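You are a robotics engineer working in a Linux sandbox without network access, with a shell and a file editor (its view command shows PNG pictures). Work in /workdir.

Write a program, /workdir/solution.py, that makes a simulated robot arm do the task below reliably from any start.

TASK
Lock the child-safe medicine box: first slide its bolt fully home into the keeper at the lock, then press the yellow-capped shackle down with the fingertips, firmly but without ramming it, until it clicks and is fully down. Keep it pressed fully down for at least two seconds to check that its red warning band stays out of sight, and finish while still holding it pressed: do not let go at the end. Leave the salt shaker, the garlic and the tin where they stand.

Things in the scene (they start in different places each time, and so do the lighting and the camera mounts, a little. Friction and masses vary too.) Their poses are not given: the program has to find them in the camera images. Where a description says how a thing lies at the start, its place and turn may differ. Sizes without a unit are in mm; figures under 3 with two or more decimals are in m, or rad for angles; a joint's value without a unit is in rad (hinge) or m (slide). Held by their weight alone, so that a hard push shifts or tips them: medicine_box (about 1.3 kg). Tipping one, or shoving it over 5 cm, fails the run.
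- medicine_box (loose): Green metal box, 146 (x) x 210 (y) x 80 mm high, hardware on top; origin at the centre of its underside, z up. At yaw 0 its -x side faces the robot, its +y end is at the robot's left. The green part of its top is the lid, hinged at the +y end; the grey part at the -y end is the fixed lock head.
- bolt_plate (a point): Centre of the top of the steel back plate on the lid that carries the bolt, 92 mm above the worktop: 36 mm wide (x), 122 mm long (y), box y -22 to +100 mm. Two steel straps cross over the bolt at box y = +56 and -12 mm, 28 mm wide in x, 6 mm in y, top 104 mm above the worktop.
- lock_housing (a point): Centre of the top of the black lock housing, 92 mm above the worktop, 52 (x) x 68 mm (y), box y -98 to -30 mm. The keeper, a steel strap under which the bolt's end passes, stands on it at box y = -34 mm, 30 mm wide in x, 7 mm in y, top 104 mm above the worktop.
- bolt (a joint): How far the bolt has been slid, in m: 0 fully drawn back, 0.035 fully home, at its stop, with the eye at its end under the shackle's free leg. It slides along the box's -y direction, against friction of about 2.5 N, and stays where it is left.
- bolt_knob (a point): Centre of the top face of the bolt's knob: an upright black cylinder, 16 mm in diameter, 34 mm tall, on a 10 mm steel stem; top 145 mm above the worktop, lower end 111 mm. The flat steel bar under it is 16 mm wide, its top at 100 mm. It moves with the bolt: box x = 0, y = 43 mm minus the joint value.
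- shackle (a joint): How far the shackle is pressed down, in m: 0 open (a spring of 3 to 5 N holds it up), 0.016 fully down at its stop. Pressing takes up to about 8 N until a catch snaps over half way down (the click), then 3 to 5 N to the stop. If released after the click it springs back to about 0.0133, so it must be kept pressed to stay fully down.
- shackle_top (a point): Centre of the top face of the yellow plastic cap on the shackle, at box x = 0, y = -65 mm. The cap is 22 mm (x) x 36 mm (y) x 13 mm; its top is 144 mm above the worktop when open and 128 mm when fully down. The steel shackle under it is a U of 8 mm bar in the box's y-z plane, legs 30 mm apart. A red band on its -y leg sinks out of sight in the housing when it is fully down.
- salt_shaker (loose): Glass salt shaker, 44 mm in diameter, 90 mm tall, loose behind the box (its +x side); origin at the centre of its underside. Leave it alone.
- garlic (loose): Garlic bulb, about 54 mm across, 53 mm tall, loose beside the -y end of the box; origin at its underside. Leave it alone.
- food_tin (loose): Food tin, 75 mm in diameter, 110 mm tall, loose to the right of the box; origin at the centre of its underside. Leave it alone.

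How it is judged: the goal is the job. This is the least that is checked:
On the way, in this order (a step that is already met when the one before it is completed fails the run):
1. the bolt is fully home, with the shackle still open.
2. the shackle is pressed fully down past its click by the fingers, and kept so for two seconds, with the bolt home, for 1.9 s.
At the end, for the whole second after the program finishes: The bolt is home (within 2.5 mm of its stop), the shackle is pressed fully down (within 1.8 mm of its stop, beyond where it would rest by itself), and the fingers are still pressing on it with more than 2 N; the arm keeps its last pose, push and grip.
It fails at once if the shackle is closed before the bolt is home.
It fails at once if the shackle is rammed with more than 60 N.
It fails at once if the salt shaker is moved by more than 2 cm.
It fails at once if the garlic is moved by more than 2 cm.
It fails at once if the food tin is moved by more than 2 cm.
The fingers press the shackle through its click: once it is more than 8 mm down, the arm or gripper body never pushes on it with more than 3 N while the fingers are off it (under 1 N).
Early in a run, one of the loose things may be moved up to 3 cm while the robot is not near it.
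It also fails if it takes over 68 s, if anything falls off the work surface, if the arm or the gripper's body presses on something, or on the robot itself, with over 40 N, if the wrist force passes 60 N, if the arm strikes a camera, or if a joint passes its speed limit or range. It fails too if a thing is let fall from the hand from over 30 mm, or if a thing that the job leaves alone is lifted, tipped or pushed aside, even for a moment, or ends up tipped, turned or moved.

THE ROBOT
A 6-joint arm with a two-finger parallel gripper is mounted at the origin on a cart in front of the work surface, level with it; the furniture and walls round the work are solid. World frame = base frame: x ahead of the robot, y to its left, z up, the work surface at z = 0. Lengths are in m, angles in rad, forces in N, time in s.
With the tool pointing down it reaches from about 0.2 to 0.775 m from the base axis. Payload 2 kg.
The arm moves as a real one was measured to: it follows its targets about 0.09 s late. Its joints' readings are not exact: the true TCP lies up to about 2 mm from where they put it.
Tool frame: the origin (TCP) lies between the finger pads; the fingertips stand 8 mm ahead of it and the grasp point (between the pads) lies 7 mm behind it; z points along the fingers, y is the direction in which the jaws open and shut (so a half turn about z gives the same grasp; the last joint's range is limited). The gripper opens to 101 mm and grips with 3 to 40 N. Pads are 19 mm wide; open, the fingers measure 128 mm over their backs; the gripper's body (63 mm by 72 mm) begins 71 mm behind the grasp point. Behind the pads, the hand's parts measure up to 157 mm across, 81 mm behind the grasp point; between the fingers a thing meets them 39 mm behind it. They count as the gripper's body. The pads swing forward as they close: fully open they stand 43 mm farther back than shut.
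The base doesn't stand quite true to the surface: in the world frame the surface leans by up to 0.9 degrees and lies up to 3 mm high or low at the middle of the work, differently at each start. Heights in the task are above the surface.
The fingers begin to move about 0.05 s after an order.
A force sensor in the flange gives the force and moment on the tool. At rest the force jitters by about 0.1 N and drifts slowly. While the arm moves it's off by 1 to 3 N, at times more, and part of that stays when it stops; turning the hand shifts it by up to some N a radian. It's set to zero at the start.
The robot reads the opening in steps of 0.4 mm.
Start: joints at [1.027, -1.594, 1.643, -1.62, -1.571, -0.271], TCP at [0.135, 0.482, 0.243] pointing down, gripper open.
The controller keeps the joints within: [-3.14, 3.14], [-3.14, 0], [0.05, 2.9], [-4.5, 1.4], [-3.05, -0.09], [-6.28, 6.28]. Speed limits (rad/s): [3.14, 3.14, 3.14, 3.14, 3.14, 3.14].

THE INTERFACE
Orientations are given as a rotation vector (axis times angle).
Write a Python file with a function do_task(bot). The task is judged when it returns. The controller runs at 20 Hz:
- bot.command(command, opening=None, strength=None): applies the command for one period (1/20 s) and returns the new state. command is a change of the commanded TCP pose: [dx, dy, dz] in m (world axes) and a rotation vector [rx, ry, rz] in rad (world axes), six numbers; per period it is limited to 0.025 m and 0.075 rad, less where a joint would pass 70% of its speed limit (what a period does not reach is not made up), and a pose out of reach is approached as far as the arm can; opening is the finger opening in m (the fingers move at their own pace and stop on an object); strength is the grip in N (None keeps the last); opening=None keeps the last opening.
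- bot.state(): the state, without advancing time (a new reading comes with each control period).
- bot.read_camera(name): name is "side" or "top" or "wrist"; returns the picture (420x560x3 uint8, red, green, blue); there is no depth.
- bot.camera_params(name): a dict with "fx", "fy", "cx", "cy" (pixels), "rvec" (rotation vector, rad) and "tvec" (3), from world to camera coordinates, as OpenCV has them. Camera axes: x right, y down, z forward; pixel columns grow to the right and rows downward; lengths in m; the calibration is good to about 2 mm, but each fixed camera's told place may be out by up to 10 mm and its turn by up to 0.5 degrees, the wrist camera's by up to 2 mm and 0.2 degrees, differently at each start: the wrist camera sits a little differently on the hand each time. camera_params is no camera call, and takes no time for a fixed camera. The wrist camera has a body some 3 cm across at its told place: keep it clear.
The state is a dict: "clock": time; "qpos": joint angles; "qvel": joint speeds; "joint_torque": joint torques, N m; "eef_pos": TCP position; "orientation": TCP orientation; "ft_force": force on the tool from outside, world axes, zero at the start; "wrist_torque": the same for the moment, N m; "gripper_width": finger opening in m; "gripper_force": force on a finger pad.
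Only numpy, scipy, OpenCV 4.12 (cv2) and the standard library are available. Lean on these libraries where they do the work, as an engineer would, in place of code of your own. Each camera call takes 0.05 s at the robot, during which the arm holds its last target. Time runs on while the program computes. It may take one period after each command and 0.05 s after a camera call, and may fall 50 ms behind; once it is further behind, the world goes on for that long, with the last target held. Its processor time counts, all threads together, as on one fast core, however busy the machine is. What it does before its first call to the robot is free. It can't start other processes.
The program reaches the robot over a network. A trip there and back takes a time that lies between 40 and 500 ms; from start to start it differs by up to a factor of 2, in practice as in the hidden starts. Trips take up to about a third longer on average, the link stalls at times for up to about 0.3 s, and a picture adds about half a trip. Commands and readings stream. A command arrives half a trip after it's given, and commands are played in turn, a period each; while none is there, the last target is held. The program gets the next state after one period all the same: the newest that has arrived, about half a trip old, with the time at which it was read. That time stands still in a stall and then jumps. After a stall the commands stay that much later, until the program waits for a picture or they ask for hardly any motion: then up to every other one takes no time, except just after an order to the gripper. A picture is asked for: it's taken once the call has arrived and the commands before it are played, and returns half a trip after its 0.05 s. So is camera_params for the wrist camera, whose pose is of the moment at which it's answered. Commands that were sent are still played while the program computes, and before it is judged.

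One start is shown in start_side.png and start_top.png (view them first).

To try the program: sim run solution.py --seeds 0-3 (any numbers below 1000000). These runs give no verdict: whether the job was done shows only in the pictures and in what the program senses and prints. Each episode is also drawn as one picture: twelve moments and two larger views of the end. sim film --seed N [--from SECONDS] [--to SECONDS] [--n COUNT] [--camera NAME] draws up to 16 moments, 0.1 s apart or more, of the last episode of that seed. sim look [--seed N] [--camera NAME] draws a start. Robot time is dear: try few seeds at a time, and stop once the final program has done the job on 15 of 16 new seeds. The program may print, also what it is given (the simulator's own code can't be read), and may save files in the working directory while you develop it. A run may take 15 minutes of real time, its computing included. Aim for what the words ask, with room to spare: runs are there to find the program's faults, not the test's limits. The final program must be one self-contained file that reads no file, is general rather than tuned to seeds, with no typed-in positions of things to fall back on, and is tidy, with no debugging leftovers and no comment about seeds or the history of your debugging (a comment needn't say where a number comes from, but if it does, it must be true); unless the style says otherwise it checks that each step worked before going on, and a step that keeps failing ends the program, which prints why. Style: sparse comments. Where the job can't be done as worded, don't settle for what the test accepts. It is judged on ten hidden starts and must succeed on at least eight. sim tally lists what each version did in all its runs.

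View /workdir/start_side.png

View /workdir/start_top.png

```bash
cd /workdir; ls -la; sim --help; python3 -c "import cv2,scipy,numpy;print(cv2.__version__,scipy.__version__,numpy.__version__)"; nproc
```

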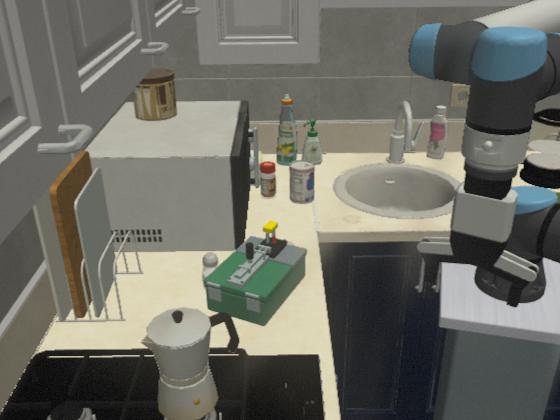

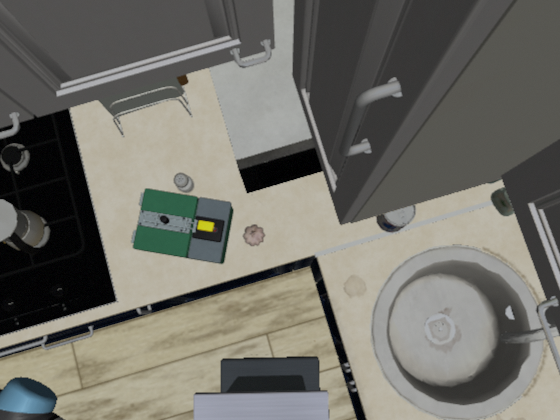

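```text
total 664
drwxr-xr-x  3 agent agent   4096 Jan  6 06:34 .
drwxr-xr-x 23 root  root    4096 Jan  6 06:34 ..
drwxr-xr-x  2 agent agent   4096 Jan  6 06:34 pics
-rw-r--r--  1 agent agent 356882 Jan  1  1970 start_side.png
-rw-r--r--  1 agent agent 303305 Jan  1  1970 start_top.png
usage: sim [-h] {run,look,film,tally} ...

positional arguments:
  {run,look,film,tally}

options:
  -h, --help            show this help message and exit
4.12.0 1.16.1 2.3.5
4
```

```bash
cd /workdir; sim run --help; sim look --help; sim film --help; ls pics; for s in 1 2 3; do sim look --seed $s; done; sim look --seed 1 --camera wrist; ls pics
```

```text
usage: sim run [-h] [--seeds SEEDS] [--film] program

positional arguments:
  program

options:
  -h, --help     show this help message and exit
  --seeds SEEDS
  --film
usage: sim look [-h] [--seed SEED] [--camera CAMERA]

options:
  -h, --help       show this help message and exit
  --seed SEED
  --camera CAMERA
usage: sim film [-h] [--seed SEED] [--from START] [--to STOP] [--n N]
                [--camera CAMERA]

options:
  -h, --help       show this help message and exit
  --seed SEED
  --from START
  --to STOP
  --n N
  --camera CAMERA
picture: /workdir/pics/look_1.png
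picture: /workdir/pics/look_2.png
picture: /workdir/pics/look_3.png
picture: /workdir/pics/look_4.png
look_1.png
look_2.png
look_3.png
look_4.png
```

View /workdir/pics/look_1.png

View /workdir/pics/look_2.png

View /workdir/pics/look_3.png

View /workdir/pics/look_4.png

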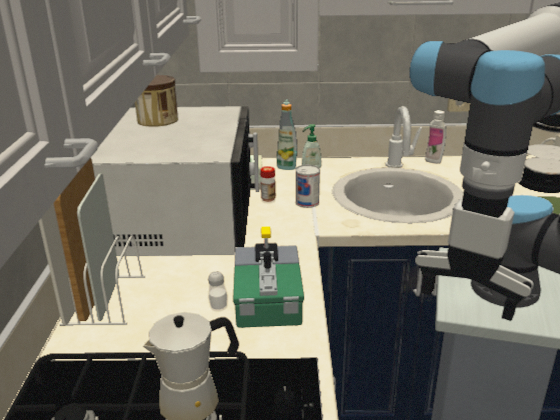

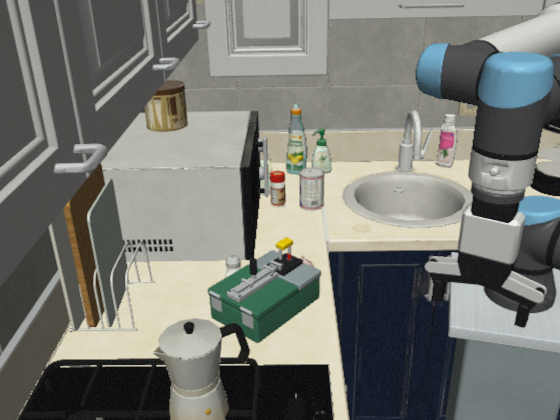

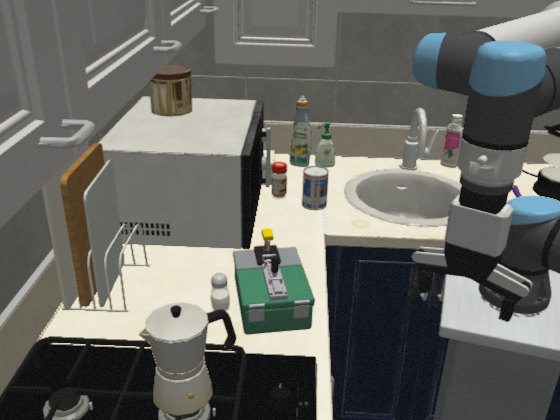

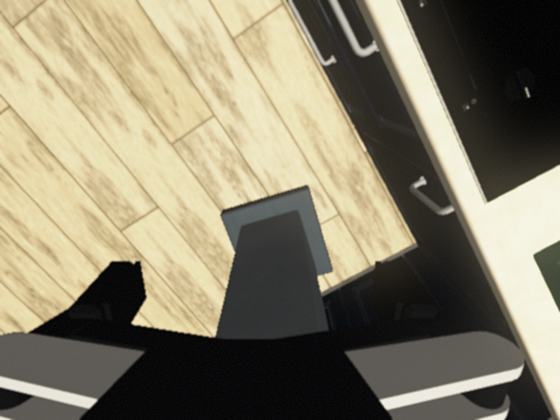

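```bash
cd /workdir; mkdir -p d; cat > probe.py <<'E'
import numpy as np, cv2, pickle, time, os
from scipy.spatial.transform import Rotation as R
def do_task(bot):
    np.set_printoptions(precision=4,suppress=True)
    s=bot.state(); print(s)
    D={'s':s}
    for n in ['top','side','wrist']:
        p=bot.camera_params(n); im=bot.read_camera(n); D[n]=(p,im)
        Rc=R.from_rotvec(p['rvec']).as_matrix(); c=-Rc.T@np.array(p['tvec'])
        print(n,p,c,Rc.T,bot.state()['clock'])
    Rt=R.from_rotvec(s['orientation']).as_matrix()
    print('tool',Rt); print('cam in tool',Rt.T@(c-s['eef_pos']),Rt.T@Rc.T)
    pickle.dump(D,open('d/p_%d.pkl'%(time.time()*1000%1e9),'wb'))
E
sim run probe.py --seeds 0-1; ls d
```

```text
seed 0: ran (2.61 s)
  peaks (forces smoothed over 0.04 s; joint_speed as a share of its limit): {'wrist_N': 0.02, 'joint_speed': 0.0}
  printed:
    {'clock': 0.0, 'qpos': array([ 1.0267, -1.5939,  1.6434, -1.6203, -1.5708, -0.2713]), 'qvel': array([ 0.0016, -0.001 , -0.0033, -0.0016, -0.0023, -0.0003]), 'joint_torque': array([  0.0146, -21.8662, -22.4959,  -2.3994,  -0.0122,   0.004 ]), 'eef_pos': array([0.1347, 0.4815, 0.243 ]), 'orientation': array([ 2.5028,  1.8988, -0.    ]), 'ft_force': array([0., 0., 0.]), 'wrist_torque': array([-0.0001, -0.0013,  0.0008]), 'gripper_force': 0.0, 'gripper_width': 0.100828}
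    top {'fx': 588.7428306337243, 'fy': 588.7428306337243, 'cx': 270.0096768837551, 'cy': 214.86789942250607, 'rvec': array([ 2.1394, -2.141 ,  0.1544]), 'tvec': array([-0.0304,  0.576 ,  1.3419])} [ 0.3683 -0.0396  1.4129] [[-0.0002 -0.9887  0.1499]
     [-1.      0.0012  0.0064]
     [-0.0065 -0.1499 -0.9887]] 0.25
    side {'fx': 571.546832870274, 'fy': 571.546832870274, 'cx': 283.9696481141659, 'cy': 212.776405203645, 'rvec': array([ 0.3304, -2.528 ,  1.5632]), 'tvec': array([0.5106, 0.1775, 1.2998])} [0.1968 1.1787 0.744 ] [[-0.9643 -0.1071  0.242 ]
     [-0.2644  0.4324 -0.8621]
     [-0.0124 -0.8953 -0.4453]] 0.6083
    wrist {'fx': 343.6411997232044, 'fy': 343.6411997232044, 'cx': 280.4856465693779, 'cy': 211.29092071966804, 'rvec': array([-2.7416,  0.3772,  0.072 ]), 'tvec': array([-0.0082,  0.392 ,  0.5934])} [0.1653 0.559  0.4075] [[ 0.9628 -0.2511 -0.0994]
     [-0.2701 -0.8953 -0.3543]
     [-0.0001  0.368  -0.9298]] 1.2
    tool [[ 0.2694  0.963  -0.    ]
     [ 0.963  -0.2694 -0.    ]
     [-0.      0.     -1.    ]]
    cam in tool [ 0.0829  0.0086 -0.1645] [[-0.0007 -0.9298 -0.368 ]
     [ 1.     -0.0006 -0.0003]
     [ 0.0001 -0.368   0.9298]]
seed 1: ran (2.98 s)
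  peaks (forces smoothed over 0.04 s; joint_speed as a share of its limit): {'wrist_N': 0.02, 'joint_speed': 0.0}
  printed:
    {'clock': 0.0, 'qpos': array([ 1.0267, -1.5939,  1.6434, -1.6203, -1.5708, -0.2713]), 'qvel': array([-0.0006,  0.0006, -0.0028,  0.0001,  0.0036,  0.003 ]), 'joint_torque': array([ -0.3348, -21.2863, -22.5283,  -2.4219,  -0.0107,   0.0094]), 'eef_pos': array([0.1347, 0.4815, 0.243 ]), 'orientation': array([2.5029, 1.8988, 0.    ]), 'ft_force': array([0., 0., 0.]), 'wrist_torque': array([0.0146, 0.0098, 0.0055]), 'gripper_force': 0.0, 'gripper_width': 0.100828}
    top {'fx': 588.7428306337243, 'fy': 588.7428306337243, 'cx': 270.0096768837551, 'cy': 214.86789942250607, 'rvec': array([ 2.1439, -2.1847,  0.1278]), 'tvec': array([-0.0324,  0.5383,  1.3519])} [ 0.3802 -0.0359  1.4045] [[-0.019  -0.9933  0.1139]
     [-0.9998  0.0186 -0.0048]
     [ 0.0027 -0.1139 -0.9935]] 0.3
    side {'fx': 571.546832870274, 'fy': 571.546832870274, 'cx': 283.9696481141659, 'cy': 212.776405203645, 'rvec': array([ 0.3273, -2.5562,  1.5685]), 'tvec': array([0.5063, 0.1803, 1.3235])} [0.2237 1.1901 0.7577] [[-0.9688 -0.1185  0.2178]
     [-0.2478  0.438  -0.8641]
     [ 0.007  -0.8911 -0.4537]] 0.775
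    wrist {'fx': 343.6411997232044, 'fy': 343.6411997232044, 'cx': 280.4856465693779, 'cy': 211.29092071966804, 'rvec': array([-2.7416,  0.3772,  0.072 ]), 'tvec': array([-0.0082,  0.392 ,  0.5934])} [0.1653 0.559  0.4075] [[ 0.9628 -0.2511 -0.0994]
     [-0.2701 -0.8953 -0.3543]
     [-0.0001  0.368  -0.9298]] 1.55
    tool [[ 0.2694  0.963   0.    ]
     [ 0.963  -0.2694  0.    ]
     [ 0.      0.     -1.    ]]
    cam in tool [ 0.0829  0.0086 -0.1645] [[-0.0007 -0.9298 -0.368 ]
     [ 1.     -0.0006 -0.0003]
     [ 0.0001 -0.368   0.9298]]
2 run
p_217329616.pkl
p_217330813.pkl
```

```bash
cd /workdir; for s in $(seq 4 19); do sim look --seed $s --camera top; done | tail -1; python3 -c "
import cv2,numpy as np
ims=[cv2.imread('pics/look_%d.png'%i)[100:320,80:360] for i in range(5,21)]
m=np.vstack([np.hstack(ims[i*4:i*4+4]) for i in range(4)])
cv2.imwrite('d/m.png',cv2.resize(m,None,fx=1.3,fy=1.3,interpolation=cv2.INTER_CUBIC))"
```

View /workdir/d/m.png

```text
picture: /workdir/pics/look_20.png
```

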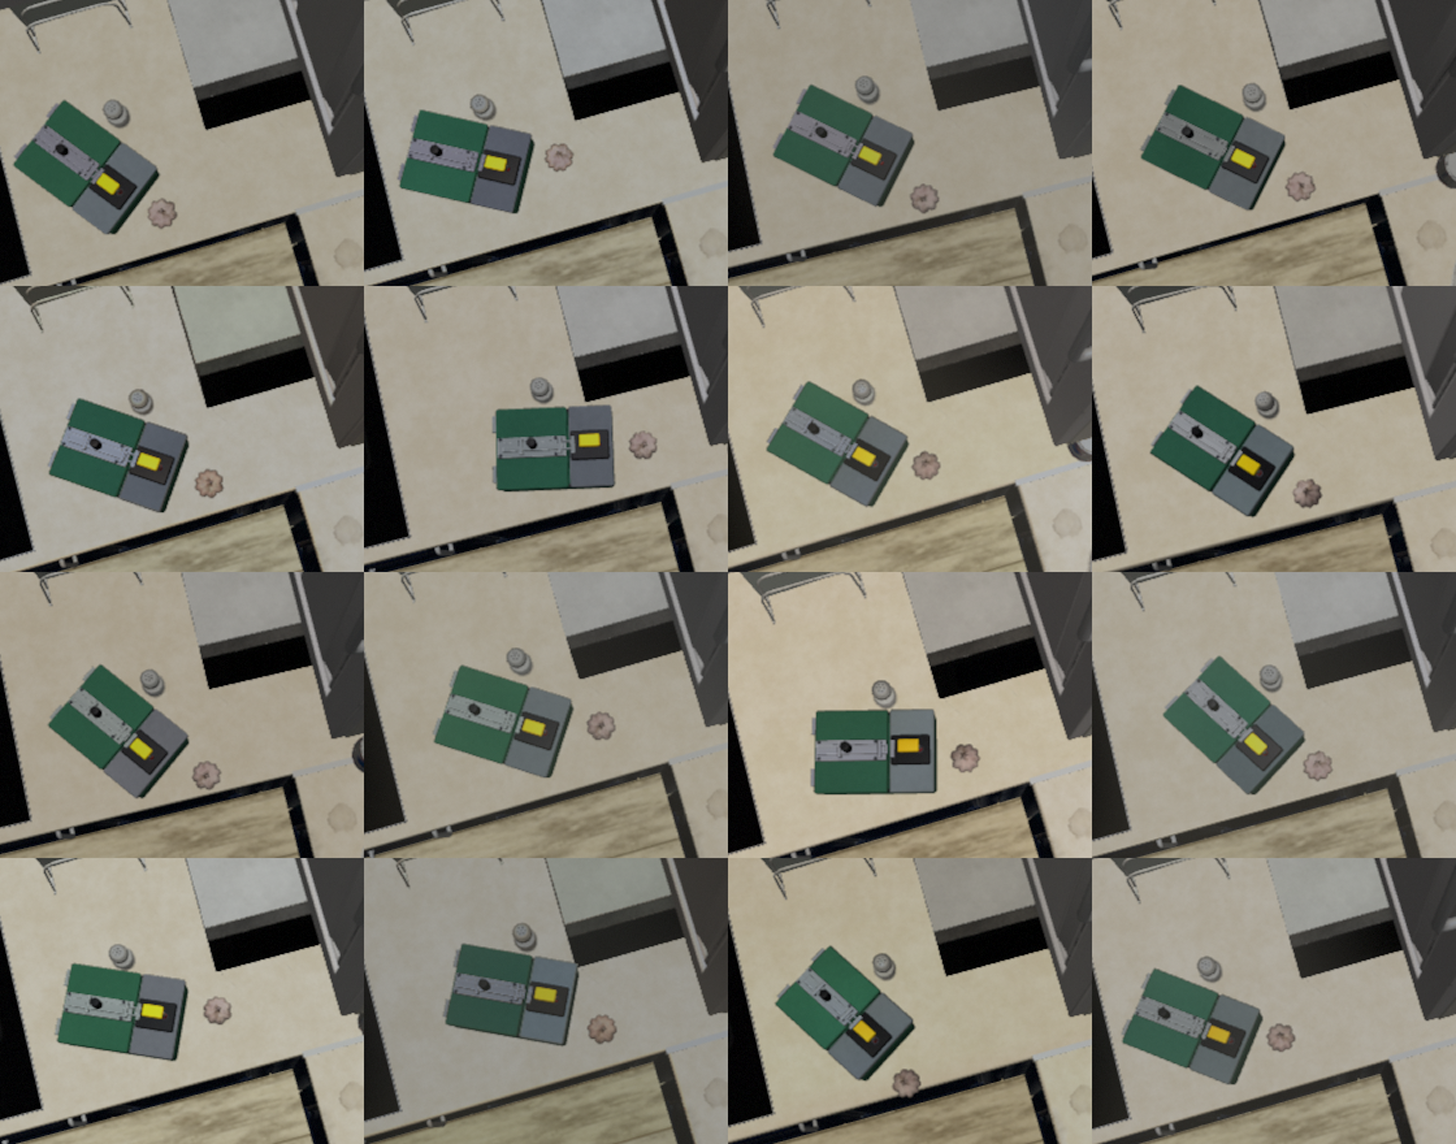

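```bash
cd /workdir; cat > probe.py <<'E'
import numpy as np, cv2, pickle, time
from scipy.spatial.transform import Rotation as R
class Cam:
    def __init__(s,p):
        s.K=np.array([[p['fx'],0,p['cx']],[0,p['fy'],p['cy']],[0,0,1]]); s.R=R.from_rotvec(p['rvec']).as_matrix(); s.t=np.array(p['tvec']); s.c=-s.R.T@s.t
    def lift(s,uv,z):
        uv=np.atleast_2d(uv); d=np.c_[uv,np.ones(len(uv))]@np.linalg.inv(s.K).T@s.R
        return s.c+d*((z-s.c[2])/d[:,2])[:,None]
def coarse(im,cam):
    hsv=cv2.cvtColor(im,cv2.COLOR_RGB2HSV)
    g=cv2.inRange(hsv,(55,70,25),(90,255,255)); y=cv2.inRange(hsv,(18,150,90),(38,255,255))
    n,l,st,ce=cv2.connectedComponentsWithStats(y)
    G=cam.lift(np.argwhere(g)[:,::-1],0.08)[:,:2]
    best=None
    for i in range(1,n):
        if st[i,4]<40: continue
        c=cam.lift(ce[i],0.144)[0,:2]; near=G[np.linalg.norm(G-c,axis=1)<0.2]
        if best is None or len(near)>len(best[1]): best=(c,near)
    c,near=best; e=near.mean(0)-c; e/=np.linalg.norm(e)
    return c+0.065*e,np.arctan2(-e[0],e[1])
def do_task(bot):
    np.set_printoptions(precision=4,suppress=True,linewidth=150)
    s=bot.state(); P=np.array(s['eef_pos']); O=R.from_rotvec(s['orientation']); log=[]; shots=[]
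    def cmd(d,**k):
        s=bot.command(d,**k); log.append((P.copy(),s)); return s
    def move(p,o=None,v=0.3,**k):
        nonlocal P,O
        o=O if o is None else o
        d=p-P; r=(o*O.inv()).as_rotvec(); n=int(max(4,np.ceil(1.6*max(np.linalg.norm(d)/v,np.linalg.norm(r)/0.9)*20)))
        u=np.diff((1-np.cos(np.linspace(0,np.pi,n+1)))/2)
        for a in u: P=P+a*d; cmd(np.r_[a*d,a*r],**k)
        O=o
    def wait(n,**k):
        for _ in range(n): cmd(np.zeros(6),**k)
    def shot(n='wrist'):
        im=bot.read_camera(n); p=bot.camera_params(n); shots.append((n,p,im,bot.state(),P.copy())); return im,Cam(p)
    c,yaw=coarse(*shot('top')); print(c,np.degrees(yaw))
    def W(x,y,z): return np.r_[c,0]+R.from_euler('z',yaw).apply([x,y,z])
    o=R.from_euler('z',yaw)*R.from_matrix([[-1,0,0],[0,1,0],[0,0,-1]])
    move(W(-0.01,0,0.22),o); wait(8); im,cam=shot(); print(coarse(im,cam), bot.state()['eef_pos']-P,bot.state()['qpos'])
    c,yaw=coarse(im,cam)
    move(W(-0.03,0,0.17),o);wait(8);shot()
    move(W(0,0.075,0.19),o,opening=0.0,strength=20);wait(25);shot()
    move(W(0,0.075,0.122),v=0.1);wait(10);shot()
    move(W(0,0.045,0.122),v=0.03);wait(10);shot();shot('side')
    move(W(0,0.055,0.122),v=0.1)
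    move(W(0,0.055,0.18),v=0.1)
    move(W(0,-0.065,0.18),v=0.1)
    move(W(0,-0.065,0.16),v=0.1);wait(10);shot()
    pickle.dump((log,shots,c,yaw),open('d/q_%d.pkl'%(time.time()),'wb'))
E
rm d/p_*; sim run probe.py --seeds 0-1; ls d pics
```

```text
seed 0: ran (18.77 s)
  peaks (forces smoothed over 0.04 s; joint_speed as a share of its limit): {'wrist_N': 5.35, 'joint_speed': 0.45}
  printed:
    [0.5532 0.205 ] -18.318031024719215
    (array([0.5399, 0.2056]), np.float64(-0.21648028257328683)) [-0.  0. -0.] [ 0.1334 -1.3906  1.4817 -1.6618 -1.5708 -2.6884]
seed 1: ran (21.12 s)
  peaks (forces smoothed over 0.04 s; joint_speed as a share of its limit): {'wrist_N': 10.01, 'joint_speed': 0.41}
  printed:
    [0.5114 0.1837] 20.041831137294363
    (array([0.5118, 0.1719]), np.float64(0.4263319640418618)) [0. 0. 0.] [ 0.0908 -1.5083  1.6148 -1.6773 -1.5708 -3.4007]
seed 0 drawn, picture: /workdir/pics/film_4_0.png
seed 1 drawn, picture: /workdir/pics/film_4_1.png
2 run
d:
m.png
q_1799217585.pkl
q_1799217593.pkl

pics:
film_4_0.png
film_4_1.png
look_1.png
look_10.png
look_11.png
look_12.png
look_13.png
look_14.png
look_15.png
look_16.png
look_17.png
look_18.png
look_19.png
look_2.png
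look_20.png
look_3.png
look_4.png
look_5.png
look_6.png
look_7.png
look_8.png
look_9.png
```

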